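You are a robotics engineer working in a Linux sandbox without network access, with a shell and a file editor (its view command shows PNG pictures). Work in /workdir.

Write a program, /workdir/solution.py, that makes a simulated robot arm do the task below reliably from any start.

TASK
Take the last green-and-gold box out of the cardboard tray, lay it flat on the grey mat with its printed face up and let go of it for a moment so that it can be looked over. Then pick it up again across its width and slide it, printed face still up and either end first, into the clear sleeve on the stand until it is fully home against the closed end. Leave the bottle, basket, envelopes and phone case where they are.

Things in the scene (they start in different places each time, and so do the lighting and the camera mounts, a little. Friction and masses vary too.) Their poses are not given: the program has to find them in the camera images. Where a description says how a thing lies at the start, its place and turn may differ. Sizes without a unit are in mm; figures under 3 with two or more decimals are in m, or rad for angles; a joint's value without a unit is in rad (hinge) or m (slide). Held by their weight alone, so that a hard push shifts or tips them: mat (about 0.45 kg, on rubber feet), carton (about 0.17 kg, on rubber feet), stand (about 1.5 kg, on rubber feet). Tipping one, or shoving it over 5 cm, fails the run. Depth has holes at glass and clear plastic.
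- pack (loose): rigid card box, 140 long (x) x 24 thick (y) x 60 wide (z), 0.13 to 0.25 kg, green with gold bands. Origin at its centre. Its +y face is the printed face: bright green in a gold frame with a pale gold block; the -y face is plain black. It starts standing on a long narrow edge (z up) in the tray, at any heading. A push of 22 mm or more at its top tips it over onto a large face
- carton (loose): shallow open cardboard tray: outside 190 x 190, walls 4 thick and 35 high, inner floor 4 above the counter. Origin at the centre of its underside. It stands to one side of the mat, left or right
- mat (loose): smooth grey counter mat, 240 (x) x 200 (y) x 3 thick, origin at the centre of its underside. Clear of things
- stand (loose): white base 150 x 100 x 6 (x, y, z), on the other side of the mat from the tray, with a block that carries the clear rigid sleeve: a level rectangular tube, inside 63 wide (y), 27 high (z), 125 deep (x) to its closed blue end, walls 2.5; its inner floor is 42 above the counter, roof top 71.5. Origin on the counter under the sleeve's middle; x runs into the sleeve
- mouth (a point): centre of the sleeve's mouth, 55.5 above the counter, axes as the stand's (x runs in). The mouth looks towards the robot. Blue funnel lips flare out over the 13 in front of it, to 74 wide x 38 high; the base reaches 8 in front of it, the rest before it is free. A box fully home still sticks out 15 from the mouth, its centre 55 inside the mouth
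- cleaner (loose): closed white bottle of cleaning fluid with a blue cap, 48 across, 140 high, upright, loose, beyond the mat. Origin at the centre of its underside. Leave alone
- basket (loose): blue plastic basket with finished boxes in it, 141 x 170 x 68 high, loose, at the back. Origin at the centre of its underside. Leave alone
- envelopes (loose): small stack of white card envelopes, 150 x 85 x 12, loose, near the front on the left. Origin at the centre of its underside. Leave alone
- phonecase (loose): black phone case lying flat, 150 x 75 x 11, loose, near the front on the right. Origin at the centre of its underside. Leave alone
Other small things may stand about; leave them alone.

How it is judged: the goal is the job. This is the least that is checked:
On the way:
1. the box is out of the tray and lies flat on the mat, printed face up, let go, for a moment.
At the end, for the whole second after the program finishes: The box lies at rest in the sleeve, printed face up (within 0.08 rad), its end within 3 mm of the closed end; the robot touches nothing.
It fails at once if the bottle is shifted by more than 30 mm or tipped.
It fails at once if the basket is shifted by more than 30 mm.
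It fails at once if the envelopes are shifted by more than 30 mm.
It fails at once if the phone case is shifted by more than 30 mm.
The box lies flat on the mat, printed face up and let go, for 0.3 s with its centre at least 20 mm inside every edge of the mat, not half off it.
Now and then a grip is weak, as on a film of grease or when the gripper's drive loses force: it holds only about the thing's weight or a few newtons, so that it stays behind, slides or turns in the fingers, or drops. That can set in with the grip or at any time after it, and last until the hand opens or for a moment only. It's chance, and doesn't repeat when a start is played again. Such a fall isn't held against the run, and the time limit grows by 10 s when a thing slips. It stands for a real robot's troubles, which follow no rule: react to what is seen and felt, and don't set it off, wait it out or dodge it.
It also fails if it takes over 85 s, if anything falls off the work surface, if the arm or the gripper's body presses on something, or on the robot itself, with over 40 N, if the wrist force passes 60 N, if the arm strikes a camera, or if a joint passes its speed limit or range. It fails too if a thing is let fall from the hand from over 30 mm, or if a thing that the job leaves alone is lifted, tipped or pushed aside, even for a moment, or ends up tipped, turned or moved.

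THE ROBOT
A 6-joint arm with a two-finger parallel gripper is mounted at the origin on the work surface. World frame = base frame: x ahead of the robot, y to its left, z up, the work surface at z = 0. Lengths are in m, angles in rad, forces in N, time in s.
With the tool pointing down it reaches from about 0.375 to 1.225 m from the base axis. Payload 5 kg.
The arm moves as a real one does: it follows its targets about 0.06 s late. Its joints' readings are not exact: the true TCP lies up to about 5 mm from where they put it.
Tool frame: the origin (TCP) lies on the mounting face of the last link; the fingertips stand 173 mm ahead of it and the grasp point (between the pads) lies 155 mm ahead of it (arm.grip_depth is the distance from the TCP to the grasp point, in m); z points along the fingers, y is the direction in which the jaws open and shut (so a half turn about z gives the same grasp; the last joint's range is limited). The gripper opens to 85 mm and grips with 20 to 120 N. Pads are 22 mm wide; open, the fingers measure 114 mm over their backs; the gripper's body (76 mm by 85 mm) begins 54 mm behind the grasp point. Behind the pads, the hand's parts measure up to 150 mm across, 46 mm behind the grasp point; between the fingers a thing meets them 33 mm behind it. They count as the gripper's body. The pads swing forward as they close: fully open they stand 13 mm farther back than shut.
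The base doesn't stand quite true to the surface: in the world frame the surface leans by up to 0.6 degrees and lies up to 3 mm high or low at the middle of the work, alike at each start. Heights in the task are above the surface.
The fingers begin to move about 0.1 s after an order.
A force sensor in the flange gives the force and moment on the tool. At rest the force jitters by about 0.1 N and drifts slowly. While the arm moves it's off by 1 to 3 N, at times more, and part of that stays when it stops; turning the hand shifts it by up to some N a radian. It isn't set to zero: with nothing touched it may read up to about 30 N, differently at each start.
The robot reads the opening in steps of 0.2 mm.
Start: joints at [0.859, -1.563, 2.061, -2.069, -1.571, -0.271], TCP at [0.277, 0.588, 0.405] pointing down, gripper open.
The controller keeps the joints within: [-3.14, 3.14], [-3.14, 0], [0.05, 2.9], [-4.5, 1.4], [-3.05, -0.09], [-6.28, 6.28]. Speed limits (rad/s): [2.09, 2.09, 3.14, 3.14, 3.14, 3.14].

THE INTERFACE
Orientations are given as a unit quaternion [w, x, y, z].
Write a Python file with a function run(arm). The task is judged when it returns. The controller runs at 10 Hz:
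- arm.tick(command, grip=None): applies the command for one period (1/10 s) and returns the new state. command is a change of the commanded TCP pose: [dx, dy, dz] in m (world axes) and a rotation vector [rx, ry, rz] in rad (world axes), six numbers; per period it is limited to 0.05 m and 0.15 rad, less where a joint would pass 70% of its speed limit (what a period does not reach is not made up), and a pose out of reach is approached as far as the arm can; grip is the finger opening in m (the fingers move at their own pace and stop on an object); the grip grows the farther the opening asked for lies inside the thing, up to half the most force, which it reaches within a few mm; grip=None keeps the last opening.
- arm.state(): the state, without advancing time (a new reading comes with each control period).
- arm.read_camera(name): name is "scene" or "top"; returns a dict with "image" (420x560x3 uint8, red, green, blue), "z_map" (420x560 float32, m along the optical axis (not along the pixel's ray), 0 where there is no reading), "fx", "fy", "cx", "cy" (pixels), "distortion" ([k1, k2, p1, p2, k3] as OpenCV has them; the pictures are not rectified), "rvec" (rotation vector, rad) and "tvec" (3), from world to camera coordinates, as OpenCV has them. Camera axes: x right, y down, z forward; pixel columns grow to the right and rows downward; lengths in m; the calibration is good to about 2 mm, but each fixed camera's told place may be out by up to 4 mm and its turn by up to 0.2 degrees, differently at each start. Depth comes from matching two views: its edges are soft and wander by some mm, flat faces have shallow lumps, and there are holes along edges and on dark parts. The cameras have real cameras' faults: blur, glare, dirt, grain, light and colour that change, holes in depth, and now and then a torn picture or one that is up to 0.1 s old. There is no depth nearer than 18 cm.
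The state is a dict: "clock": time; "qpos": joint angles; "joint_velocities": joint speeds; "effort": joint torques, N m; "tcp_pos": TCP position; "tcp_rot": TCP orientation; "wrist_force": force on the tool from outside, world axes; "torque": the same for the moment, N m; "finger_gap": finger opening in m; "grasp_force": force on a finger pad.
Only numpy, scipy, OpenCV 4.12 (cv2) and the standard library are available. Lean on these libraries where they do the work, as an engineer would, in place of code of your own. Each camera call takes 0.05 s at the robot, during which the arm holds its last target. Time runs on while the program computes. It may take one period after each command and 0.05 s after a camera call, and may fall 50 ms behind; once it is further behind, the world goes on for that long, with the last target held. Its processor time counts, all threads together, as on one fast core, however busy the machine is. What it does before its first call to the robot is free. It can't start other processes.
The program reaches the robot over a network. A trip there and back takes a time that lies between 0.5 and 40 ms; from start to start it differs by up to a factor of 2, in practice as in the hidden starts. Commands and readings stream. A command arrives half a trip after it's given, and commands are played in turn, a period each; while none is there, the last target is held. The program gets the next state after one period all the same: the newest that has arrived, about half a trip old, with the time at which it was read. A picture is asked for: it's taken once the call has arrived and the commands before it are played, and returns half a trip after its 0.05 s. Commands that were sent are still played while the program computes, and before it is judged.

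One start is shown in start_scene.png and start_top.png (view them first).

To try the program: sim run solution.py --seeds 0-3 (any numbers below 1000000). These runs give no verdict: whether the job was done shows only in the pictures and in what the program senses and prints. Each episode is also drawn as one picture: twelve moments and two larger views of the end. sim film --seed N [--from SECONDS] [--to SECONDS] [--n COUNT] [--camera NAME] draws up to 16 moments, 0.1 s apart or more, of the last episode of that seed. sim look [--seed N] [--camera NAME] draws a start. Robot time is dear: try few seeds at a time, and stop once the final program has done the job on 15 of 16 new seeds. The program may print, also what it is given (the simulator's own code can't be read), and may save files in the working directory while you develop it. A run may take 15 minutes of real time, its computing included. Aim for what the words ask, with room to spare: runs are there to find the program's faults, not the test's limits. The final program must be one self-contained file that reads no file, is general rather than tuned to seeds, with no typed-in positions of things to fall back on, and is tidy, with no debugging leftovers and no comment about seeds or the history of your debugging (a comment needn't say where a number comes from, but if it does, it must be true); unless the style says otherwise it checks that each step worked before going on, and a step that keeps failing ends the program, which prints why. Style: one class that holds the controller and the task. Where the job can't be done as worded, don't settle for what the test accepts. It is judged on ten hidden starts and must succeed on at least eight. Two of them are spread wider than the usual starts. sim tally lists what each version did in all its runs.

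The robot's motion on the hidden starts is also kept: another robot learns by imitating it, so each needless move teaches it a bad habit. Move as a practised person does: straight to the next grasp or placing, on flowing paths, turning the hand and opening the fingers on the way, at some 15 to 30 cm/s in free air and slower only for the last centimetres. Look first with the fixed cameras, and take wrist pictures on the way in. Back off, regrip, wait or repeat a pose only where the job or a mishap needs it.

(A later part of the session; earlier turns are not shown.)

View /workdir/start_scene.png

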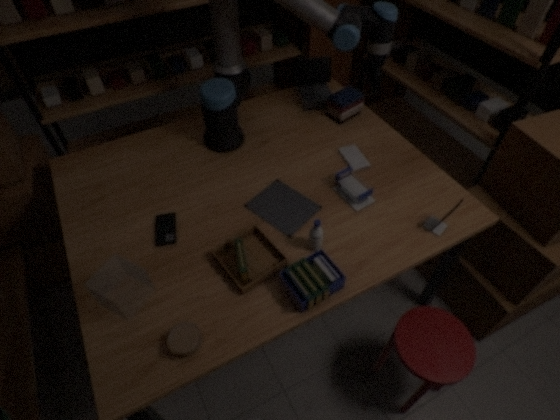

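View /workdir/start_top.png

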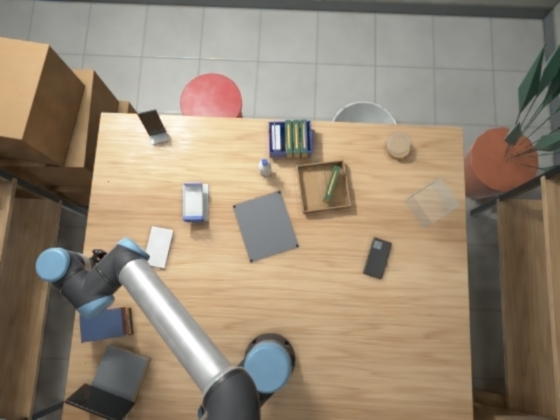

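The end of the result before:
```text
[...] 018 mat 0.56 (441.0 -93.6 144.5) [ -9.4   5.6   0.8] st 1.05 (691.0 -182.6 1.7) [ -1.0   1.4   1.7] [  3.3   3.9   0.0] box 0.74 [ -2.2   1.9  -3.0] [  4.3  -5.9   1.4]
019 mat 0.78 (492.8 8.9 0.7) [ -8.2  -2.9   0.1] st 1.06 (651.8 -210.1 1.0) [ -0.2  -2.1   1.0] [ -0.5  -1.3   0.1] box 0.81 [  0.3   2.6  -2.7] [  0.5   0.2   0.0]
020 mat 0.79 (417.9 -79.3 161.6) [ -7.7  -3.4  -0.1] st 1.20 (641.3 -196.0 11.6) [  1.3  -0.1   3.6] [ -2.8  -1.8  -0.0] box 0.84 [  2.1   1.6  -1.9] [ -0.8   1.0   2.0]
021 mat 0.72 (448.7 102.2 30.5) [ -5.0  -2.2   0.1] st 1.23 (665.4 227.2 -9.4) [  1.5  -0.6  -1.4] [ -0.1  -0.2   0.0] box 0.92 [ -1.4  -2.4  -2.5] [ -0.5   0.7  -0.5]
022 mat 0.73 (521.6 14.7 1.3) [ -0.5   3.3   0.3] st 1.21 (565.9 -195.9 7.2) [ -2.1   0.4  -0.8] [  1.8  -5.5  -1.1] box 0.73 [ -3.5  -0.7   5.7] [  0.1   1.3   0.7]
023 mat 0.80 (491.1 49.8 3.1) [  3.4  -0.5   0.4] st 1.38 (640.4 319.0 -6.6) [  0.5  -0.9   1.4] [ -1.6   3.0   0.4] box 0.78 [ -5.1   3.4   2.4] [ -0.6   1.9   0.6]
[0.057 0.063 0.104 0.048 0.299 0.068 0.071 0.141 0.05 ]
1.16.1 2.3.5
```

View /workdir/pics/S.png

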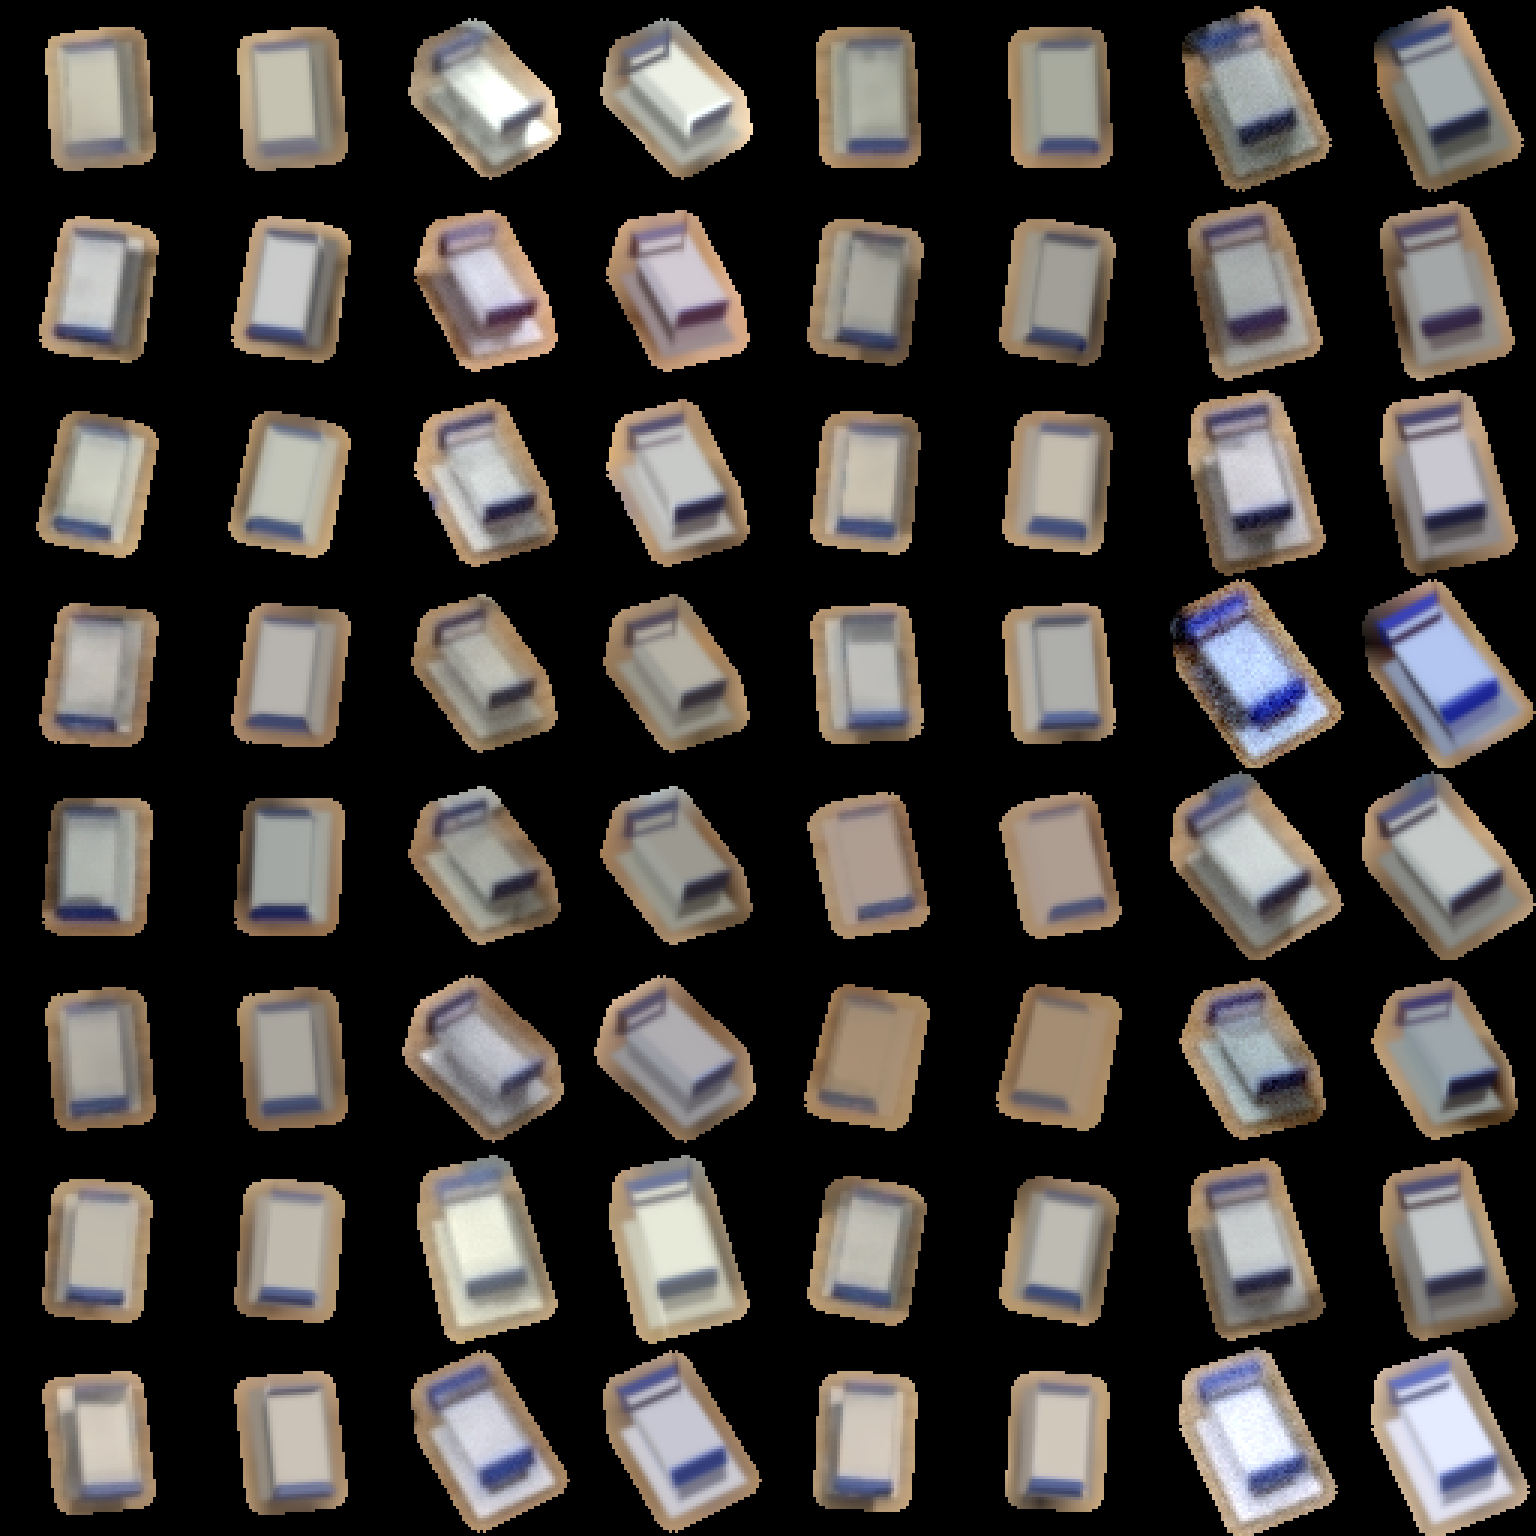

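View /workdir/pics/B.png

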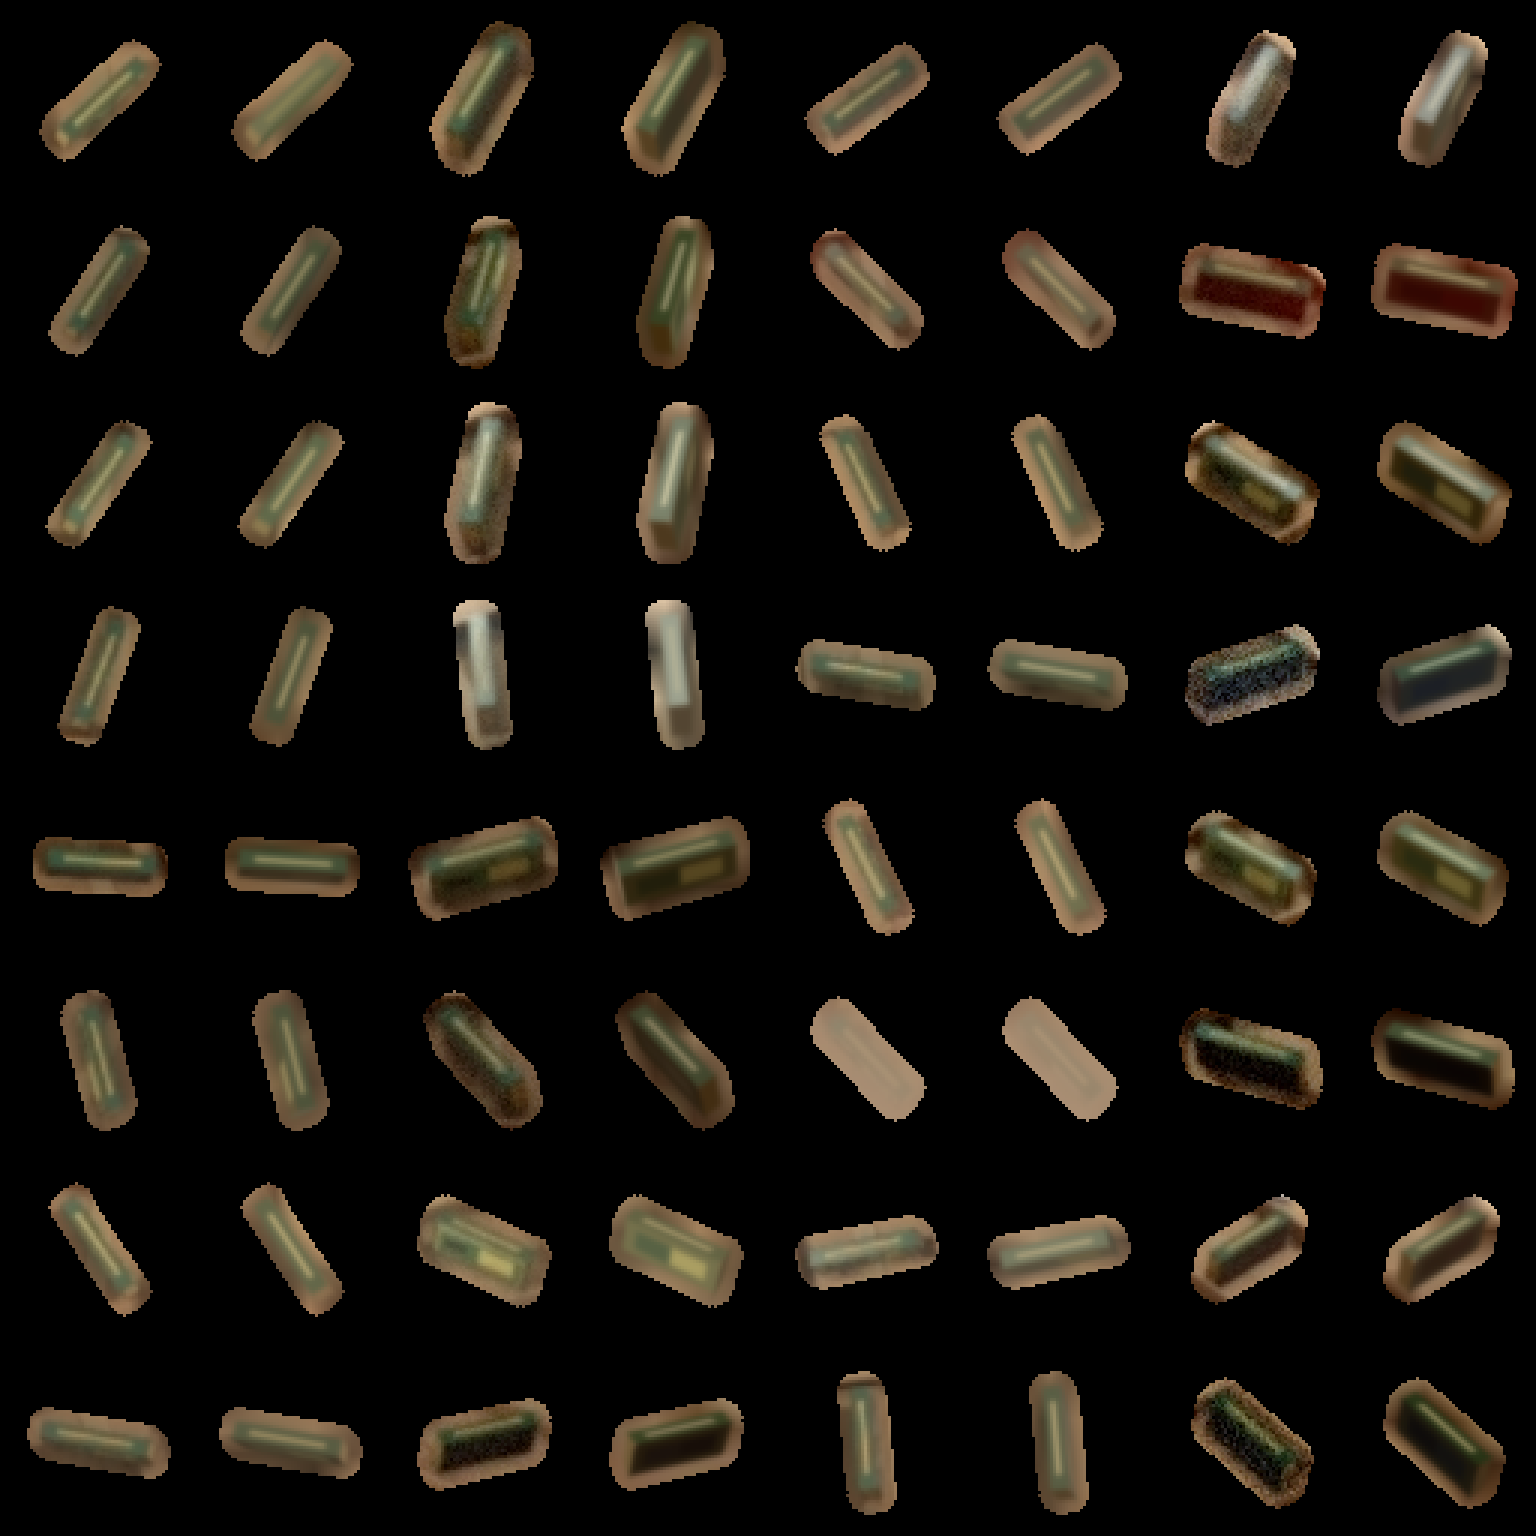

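```bash
cd /workdir; cat > exp1.py <<'E'

REACH = 0.173
def facing_down(jaw, down=-Z):
    z=unit(down-jaw*(down@jaw)); return np.column_stack([np.cross(jaw,z),jaw,z])
class Task:
    def __init__(s,arm):
        s.arm=arm; s.state=arm.state(); s.hand=s.measured(); s.speed=0; s.cameras={}
    def measured(s):
        return pose(s.state['tcp_pos'],Rotation.from_quat(s.state['tcp_rot'],scalar_first=True).as_matrix())@pose(REACH*Z)
    def step(s,target,grip=None):
        shift=apply(target,-REACH*Z)-apply(s.hand,-REACH*Z)
        s.state=s.arm.tick(np.r_[shift,turn_between(s.hand,target)],grip)
        s.speed=np.linalg.norm(target[:3,3]-s.hand[:3,3])/.1; s.hand=target
    def hold(s,n,grip=None):
        for i in range(n): s.step(s.hand,grip)
    def glide(s,via,goal,window=(0,1),grip=None,cruise=.28,arrive=0.):
        P=np.array([s.hand[:3,3],*via,goal[:3,3]]);k=min(3,len(P)-1)
        pts=BSpline(np.r_[[0]*k,np.linspace(0,1,len(P)-k+1),[1]*k],P,k)(np.linspace(0,1,120))
        ds=np.linalg.norm(np.diff(pts,axis=0),axis=1)+1e-7;S=np.r_[0,np.cumsum(ds)]
        u=np.clip((S/S[-1]-window[0])/(window[1]-window[0]),0,1);u=u*u*(3-2*u)
        turn=turn_between(s.hand,goal)
        v=np.minimum(cruise,1.1/(np.gradient(u,S)*np.linalg.norm(turn)+1e-6))
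        v=np.minimum(v,np.sqrt(s.speed**2+2*.7*S));v=np.minimum(v,np.sqrt(arrive**2+2*.35*(S[-1]-S)))
        T=np.r_[0,np.cumsum(2*ds/(v[1:]+v[:-1]))];start=s.hand
        for t in np.linspace(0,T[-1],int(np.ceil(T[-1]/.1))+1)[1:]:
            p=np.array([np.interp(t,T,c) for c in pts.T])
            s.step(moved(start,p-start[:3,3],turn*np.interp(t,T,u)),grip)
    def look(s,n=3,names=('top','scene')):
        out=[]
        for name in names:
            fr=[s.arm.read_camera(name) for i in range(n)]
            if name not in s.cameras: s.cameras[name]=make_camera(fr[0])
            out.append(make_view(s.cameras[name],fr))
        s.state=s.arm.state()
        return out
    def hidden(s):
        g=s.state['finger_gap']/2
        L=[((0,y*(g+.007),-.012),.013) for y in (1,-1)]+[((0,y*(g+.014),-.036),.019) for y in (1,-1)]+[((0,y*.045,-.068),.028) for y in (1,0,-1)]+[((0,0,-d),.05) for d in (.11,.15,.2)]
        return [(apply(s.hand,c),r) for c,r in L]
    def run(s):
        mark=s.arm.mark
        views=s.look(4)
        H=height_map(views)
        grey=np.mean([hue_map(v,0).grey*(on_map(v.camera,~(abs(v.points[...,2])>.025),0)) for v in views],0)
        sm,mat=match([(grey,island(*MAT[:2],.016))],np.arange(0,np.pi,np.pi/24))
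        ms=[fit([v],MAT_MODEL,mat,ON_TABLE,margins=(7,5,4)).pose for v in views]
        mid=(ms[0][:3,3]+ms[1][:3,3])/2
        for v,m in zip(views,ms): v.camera.shift=mid-m[:3,3]
        hole=np.minimum(*[on_map(v.camera,np.isnan(v.points[...,2]),.06) for v in views])
        blue=np.mean([hue_map(v,.068).blue for v in views],0)
        ss,st=match([(hole,island(.11,.066,.016)),(blue,[(.5,.014,.07,-.069),(.5,.014,.07,.064),(-1,.1,.06,0)])],np.radians(np.arange(-80,81,8)))
        st=fit(views,STAND_MODEL,st,ON_TABLE).pose
        sts=fit(views[1:],STAND_MODEL,st,ON_TABLE[:2]).pose
        green=np.mean([hue_map(v,.064).green for v in views],0)
        sb,b=match([(np.clip(H/.055,0,1)-np.clip((H-.08)/.02,0,1)+green*.5,island(LENGTH,THICKNESS,.024))],np.arange(0,np.pi,np.pi/24))
        r=fit(views,BOX_MODEL,moved(b,.034*Z),ON_TABLE);b=r.pose
        _,col,area=paint(r.patches[1],BOX_MODEL,b)
        side=1 if area[2]>area[3] else -1
        c=(col[8:10] if side>0 else col[10:12])-r.patches[1].values.mean(0)@np.linalg.inv(OPPONENT.T)
        print('face',area[2:4],c)
        if c[:,:2].max()<.09: side=-side
        printed=b[:3,1]*side
        jaw=b[:3,1]*np.sign(b[:3,1]@st[:3,1])*np.sign(s.hand[:3,1]@st[:3,1])
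        g=pose(b[:3,3]+.012*Z,facing_down(jaw))
        mark('approach')
        s.glide([g[:3,3]+.2*Z,g[:3,3]+.1*Z],g,(0,.75),grip=.06)
        mark('close');s.hold(7,.0);s.look(2)
        inhand=np.linalg.inv(s.hand)@b
        jaw2=st[:3,1]*np.sign(jaw@st[:3,1]); up=np.sign(printed@jaw)*jaw2
        th=np.radians(36);axis=np.cross(up,Z)
        spot=mid+.03*X
        pivot=spot+up*.03+.003*Z
        bc=pivot+Rotation.from_rotvec(axis*th).apply(up*.012+.03*Z)
        lay=moved(pose(bc,facing_down(jaw2)),turn=axis*th)@pose(-.012*Z)
        mark('carry')
        s.glide([g[:3,3]+.12*Z,(g[:3,3]+lay[:3,3])/2+.08*Z-.04*X,lay[:3,3]+.1*Z],moved(lay,.012*Z),(.2,.9))
        s.hold(2);s.look(3);mark('touch');f0=s.state['wrist_force']
        for i in range(14):
            s.step(moved(s.hand,-.0015*Z))
            if s.state['wrist_force'][2]-f0[2]>2.5:break
        print('touch dz',(s.hand[2,3]-lay[2,3])*1e3)
        s.hold(2);mark('open');s.hold(6,.085)
        flat=pose(spot+.015*Z,np.column_stack([st[:3,0],Z,-st[:3,1]]))
        pre=pose(spot-.04*st[:3,0]+.07*Z,facing_down(jaw2))
        mark('withdraw');s.glide([s.hand[:3,3]-.04*s.hand[:3,2]+.02*Z],pre,(.2,1))
        s.hold(1);views=s.look(3)
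        f=fit(views[1:],BOX_MODEL,flat,ON_TABLE,s.hidden(),(8,6,4)).pose
        print('flat',f[:3,3]-flat[:3,3],np.degrees(turn_between(flat,f)))
        g=pose(f[:3,3]-.04*f[:3,0]-.011*Z,facing_down(f[:3,2]*np.sign(f[:3,2]@jaw2)))
        mark('down');s.glide([],moved(g,.008*Z));s.hold(2);f0=s.state['wrist_force'];mark('touch2')
        s.hold(5,.070)
        for i in range(16):
            s.step(moved(s.hand,-.0015*Z))
            if s.state['wrist_force'][2]-f0[2]>2.5:break
        print('touch2 z',s.hand[2,3]*1e3,s.measured()[2,3]*1e3)
        s.glide([],moved(s.hand,.005*Z))
        mark('close2');s.hold(7,0.);views=s.look(3)
        f2=fit(views[1:],BOX_MODEL,f,ON_TABLE,s.hidden(),(6,4)).pose
        print('centred',(f2[:3,3]-f[:3,3])*1e3,np.degrees(turn_between(f,f2)))
        inhand=np.linalg.inv(s.hand)@f2
        print('inhand',inhand[:3,3]*1e3)
        ax=st[:3,0];mouth=apply(sts,MOUTH)
        R=facing_down(jaw2);tb=mouth-ax*(.07+.013+.015)
        pre=pose(tb-R@inhand[:3,3],R)
        mark('carry2');s.glide([s.hand[:3,3]+.05*Z-.02*ax,pre[:3,3]-.04*ax+.01*Z,pre[:3,3]-.02*ax],pre,(.1,.8))
        s.hold(2);views=s.look(3)
        e=pose(tb,flat[:3,:3])
        f3=fit(views[1:],BOX_MODEL,e,[[*ax,0,0,0],[*st[:3,1],0,0,0],[0,0,0,*Z]],s.hidden(),(6,4)).pose
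        print('before mouth',(f3[:3,3]-tb)@st[:3,:3]*1e3,np.degrees(turn_between(e,f3)))
        mark('insert');f0=s.state['wrist_force'];t0=s.state['torque'];p0=s.hand[:3,3]
        D=.098+.04-.029
        while (s.hand[:3,3]-p0)@ax<D:
            F=(s.state['wrist_force']-f0)@st[:3,:3]
            d=np.sign(F)*np.maximum(abs(F)-.8,0)*.00015;d[0]=.003*np.clip(1-(-F[0]-3)/6,0,1)
            s.step(moved(s.hand,st[:3,:3]@np.clip(d,-.003,.003)))
            if F[0]<-12 or s.state['clock']>50:break
        print('inserted',(s.hand[:3,3]-p0)@st[:3,:3]*1e3)
        s.hold(2);mark('release');s.hold(4,.076)
        back=moved(s.hand,-.05*ax+.004*Z,-.26*st[:3,1])
        s.glide([],back);s.hold(7,.02);s.look(3);mark('push');f0=s.state['wrist_force']
        for i in range(40):
            s.step(moved(s.hand,.002*ax))
            if (s.state['wrist_force']-f0)@ax<-6:break
        print('home',(s.hand[:3,3]-mouth)@st[:3,:3]*1e3)
        s.hold(2);mark('away');s.glide([s.hand[:3,3]-.03*ax],moved(s.hand,-.05*ax+.05*Z));s.look(3)
        s.arm.extra=dict(st=st,sts=sts,b=b,f=f,f2=f2,f3=f3,shift=[c.shift for c in s.cameras.values()])
def run(arm): Task(arm).run()
E
cat > rec.py <<'E'

import pickle as _pk, time as _tm, traceback as _tb
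class _Rec:
    def __init__(s,a): s.a=a;s.log=[];s.grip_depth=a.grip_depth;s.extra=None;s.MotionError=a.MotionError
    def mark(s,m): s.log.append(('mark',m))
    def state(s):
        st=s.a.state();s.log.append(('state',st));return st
    def tick(s,c,grip=None):
        st=s.a.tick(c,grip);s.log.append(('tick',st,np.array(c),grip));return st
    def read_camera(s,n):
        f=s.a.read_camera(n);s.log.append(('cam',n,f));return f
_run=run
def run(arm):
    r=_Rec(arm)
    try: _run(r)
    except Exception: print(_tb.format_exc())
    f='data/r_%d.pkl'%int(_tm.time()*1e4);_pk.dump((r.log,r.extra),open(f,'wb'));print(f)
E
cat > go.sh <<'E'
#!/bin/bash
sim run dev.py --seeds $1 > last.txt 2>&1; cat last.txt
awk '/^seed/{s=$2;sub(":","",s)} /data\/r_[0-9]+\.pkl/{print s,$1}' last.txt | while read s f; do mv $f data/run_$s.pkl; done
E
chmod +x go.sh; cat p1_vision.py exp1.py rec.py > dev.py; ./go.sh 9,12 || true; ls pics; df -h . | tail -1
```

```text
seed 9: stopped at 13.47 s: the force at the wrist passed 60 N (13.47 s, 0.63 s of it while the program computed)
  peaks (forces smoothed over 0.04 s; joint_speed as a share of its limit): {'wrist_N': 61.32, 'joint_speed': 0.49}
  printed:
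    face [  0.     203.6874] [[ 0.08493018  0.08398005 -0.01974918]
     [-0.29673352 -0.21951019 -0.1981681 ]]
    touch dz -3.0000000000000098
    flat [-0.00025673  0.00141289  0.        ] [ 0.          0.         -0.09160079]
    touch2 z -9.000000000000002 -7.6465690582631085
seed 12: stopped at 13.80 s: the force at the wrist passed 60 N (13.8 s, 0.88 s of it while the program computed)
  peaks (forces smoothed over 0.04 s; joint_speed as a share of its limit): {'wrist_N': 60.12, 'joint_speed': 0.35}
  printed:
    face [  0.      210.81894] [[ 0.28408553  0.29764802  0.13991584]
     [-0.21522971 -0.07103727 -0.04992995]]
    touch dz -1.500000000000015
    flat [ 0.00025555 -0.00455075  0.        ] [ 0.          0.         -0.25525398]
    touch2 z -9.000000000000002 -7.6617879468062196
seed 9 drawn, picture: /workdir/pics/film_26_9.png
seed 12 drawn, picture: /workdir/pics/film_26_12.png
2 run
B.png
S.png
film_26_12.png
film_26_9.png
look_1.png
part_0_3.png
scene.png
scenea.png
sceneb.png
top.png
topa.png
topb.png
z.png
/dev/vda        252G  2.6G   79G   4% /
```

View /workdir/pics/film_26_9.png

```bash
cd /workdir; ls data | tail -30 | head -8
```

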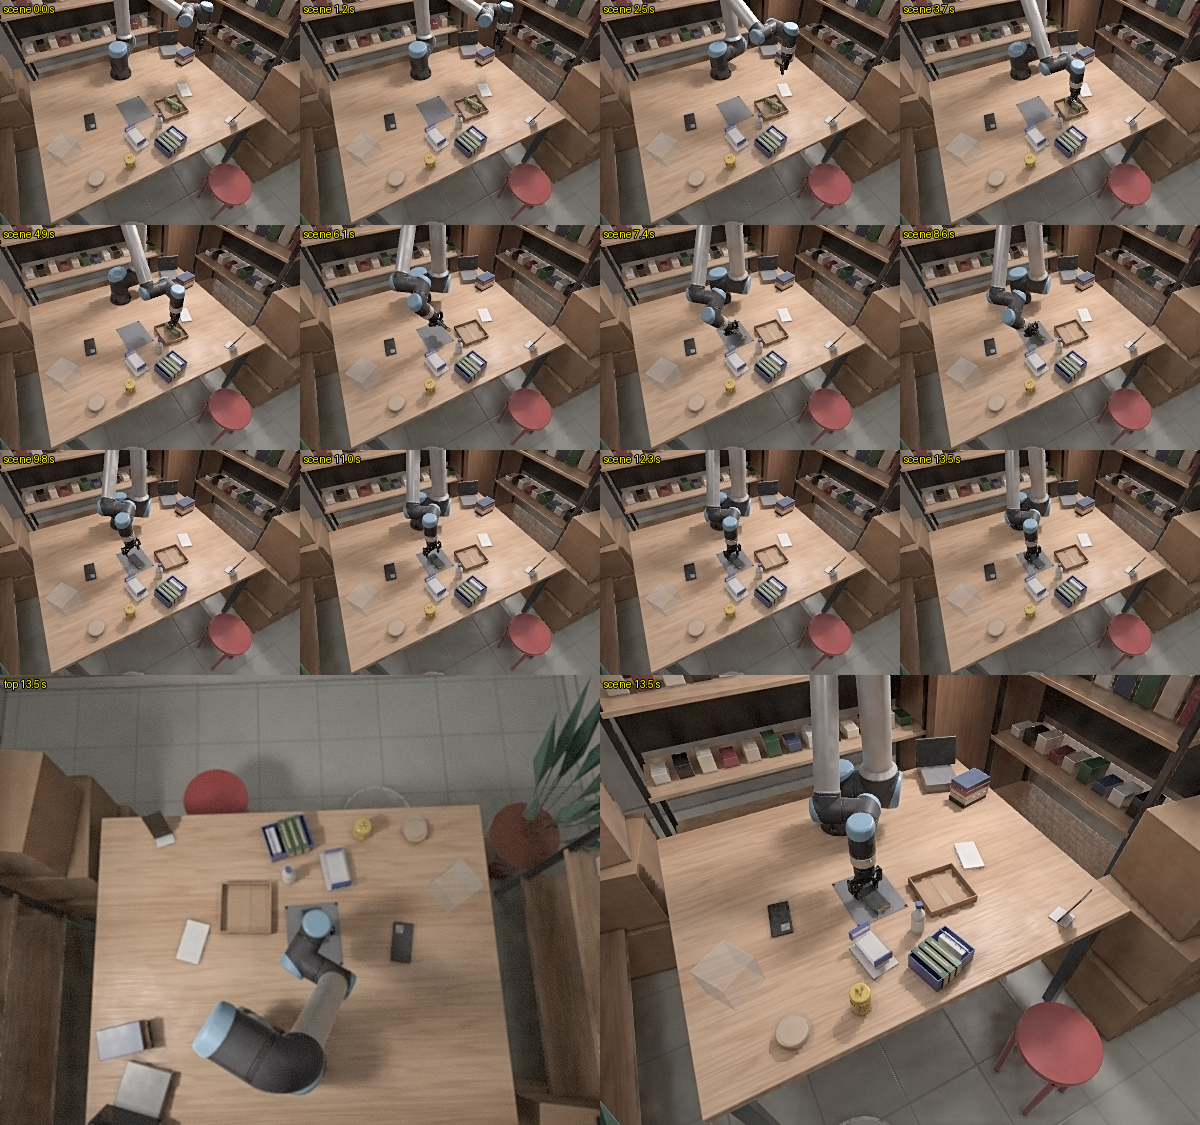

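```text
s_000.pkl
s_001.pkl
s_002.pkl
s_003.pkl
s_004.pkl
s_005.pkl
s_006.pkl
s_007.pkl
```

```bash
cd /workdir; cat > rec.py <<'E'

import pickle as _pk, time as _tm, traceback as _tb
class _Rec:
    def __init__(s,a):
        s.a=a;s.grip_depth=a.grip_depth;s.extra=None;s.MotionError=a.MotionError
        f='data/r_%d.pkl'%int(_tm.time()*1e4);print(f);s.f=open(f,'wb')
    def put(s,*x): _pk.dump(x,s.f);s.f.flush()
    def mark(s,m): s.put('mark',m)
    def state(s):
        st=s.a.state();s.put('state',st);return st
    def tick(s,c,grip=None):
        st=s.a.tick(c,grip);s.put('tick',st,np.array(c),grip);return st
    def read_camera(s,n):
        f=s.a.read_camera(n);s.put('cam',n,f);return f
_run=run
def run(arm):
    r=_Rec(arm)
    try: _run(r)
    except Exception: print(_tb.format_exc())
    r.put('extra',r.extra)
E
cat > lg.py <<'E'
import pickle,sys,numpy as np
from scipy.spatial.transform import Rotation
def load(s):
    f=open(f'data/run_{s}.pkl','rb');L=[]
    while True:
        try:L.append(pickle.load(f))
        except EOFError:return L
if __name__=='__main__':
  np.set_printoptions(precision=2,suppress=True,linewidth=200,formatter={'float':lambda x:'%6.2f'%x})
  L=load(sys.argv[1]);t0,t1=(float(sys.argv[2]),float(sys.argv[3])) if len(sys.argv)>2 else (0,99);f0=None;t=0
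  for e in L:
    if e[0]=='mark' and t0<=t<=t1:print('--',e[1])
    if e[0]=='tick':
        s=e[1];t=s['clock']
        if f0 is None:f0=s['wrist_force'];m0=s['torque']
        if not t0<=t<=t1:continue
        tip=s['tcp_pos']+.173*Rotation.from_quat(s['tcp_rot'],scalar_first=True).as_matrix()[:,2]
        print('%5.2f'%t,'%6.1f %6.1f %6.1f'%tuple(tip*1e3),'F',s['wrist_force']-f0,'M',(s['torque']-m0)*10,'gap %.1f gf %.0f'%(s['finger_gap']*1e3,s['grasp_force']),e[3] if e[3] is not None else '')
E
sed -i 's/for i in range(16):/for i in range(26):/; s/s.glide(\[\],moved(s.hand,.005\*Z))/s.glide([],moved(s.hand,.009*Z))/; s/-.0015\*Z/-.001*Z/' exp1.py; sed -i 's/range(14)/range(20)/' exp1.py
cat p1_vision.py exp1.py rec.py > dev.py; ./go.sh 9; python3 lg.py 9
```

```text
seed 9: stopped at 23.36 s: the program stopped with an error, or used up its computing time (23.36 s, 0.53 s of it while the program computed)
  peaks (forces smoothed over 0.04 s; joint_speed as a share of its limit): {'wrist_N': 34.3, 'joint_speed': 0.49}
  printed:
    Traceback (most recent call last):
      File "/workdir/dev.py", line 457, in run
        r.put('extra',r.extra)
        ~~~~~^^^^^^^^^^^^^^^^^
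      File "/workdir/dev.py", line 444, in put
        def put(s,*x): _pk.dump(x,s.f);s.f.flush()
                                       ~~~~~~~~~^^
    OSError: [Errno 27] File too large
    data/r_17992224054254.pkl
    face [  0.     203.6874] [[ 0.08493018  0.08398005 -0.01974918]
     [-0.29673352 -0.21951019 -0.1981681 ]]
    touch dz -6.938893903907228e-15
    flat [-7.07950239e-05 -1.56146223e-03  0.00000000e+00] [ 0.          0.         -0.28228947]
    touch2 z -8.000000000000007 -7.198306236308655
    centred [-2.74369928 -3.06056959  0.        ] [0.        0.        2.4620971]
    inhand [ 36.78872785   2.56567791 -14.        ]
    before mouth [4.48287975 1.02230016 0.        ] [0.         0.         0.66703595]
    inserted [110.99910834  -0.83313285   0.21204916]
    Traceback (most recent call last):
      File "/workdir/dev.py", line 455, in run
        try: _run(r)
             ~~~~^^^
      File "/workdir/dev.py", line 437, in run
        def run(arm): Task(arm).run()
                      ~~~~~~~~~~~~~^^
      File "/workdir/dev.py", line 430, in run
        s.glide([],back);s.hold(7,.02);s.look(3);mark('push');f0=s.state['wrist_force']
                                       ~~~~~~^^^
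      File "/workdir/dev.py", line 341, in look
        fr=[s.arm.read_camera(name) for i in range(n)]
            ~~~~~~~~~~~~~~~~~^^^^^^
      File "/workdir/dev.py", line 451, in read_camera
        f=s.a.read_camera(n);s.put('cam',n,f);return f
                             ~~~~~^^^^^^^^^^^
      File "/workdir/dev.py", line 444, in put
        def put(s,*x): _pk.dump(x,s.f);s.f.flush()
                       ~~~~~~~~^^^^^^^
    OSError: [Errno 27] File too large
    
    Exception ignored in: <_io.BufferedWriter name='data/r_17992224054254.pkl'>
    OSError: [Errno 27] File too large
seed 9 drawn, picture: /workdir/pics/film_27_9.png
1 run
mv: cannot stat 'Exception': No such file or directory
Traceback (most recent call last):
  File "/workdir/lg.py", line 10, in <module>
    L=load(sys.argv[1]);t0,t1=(float(sys.argv[2]),float(sys.argv[3])) if len(sys.argv)>2 else (0,99);f0=None;t=0
  File "/workdir/lg.py", line 6, in load
    try:L.append(pickle.load(f))
                 ~~~~~~~~~~~^^^
_pickle.UnpicklingError: pickle data was truncated
```

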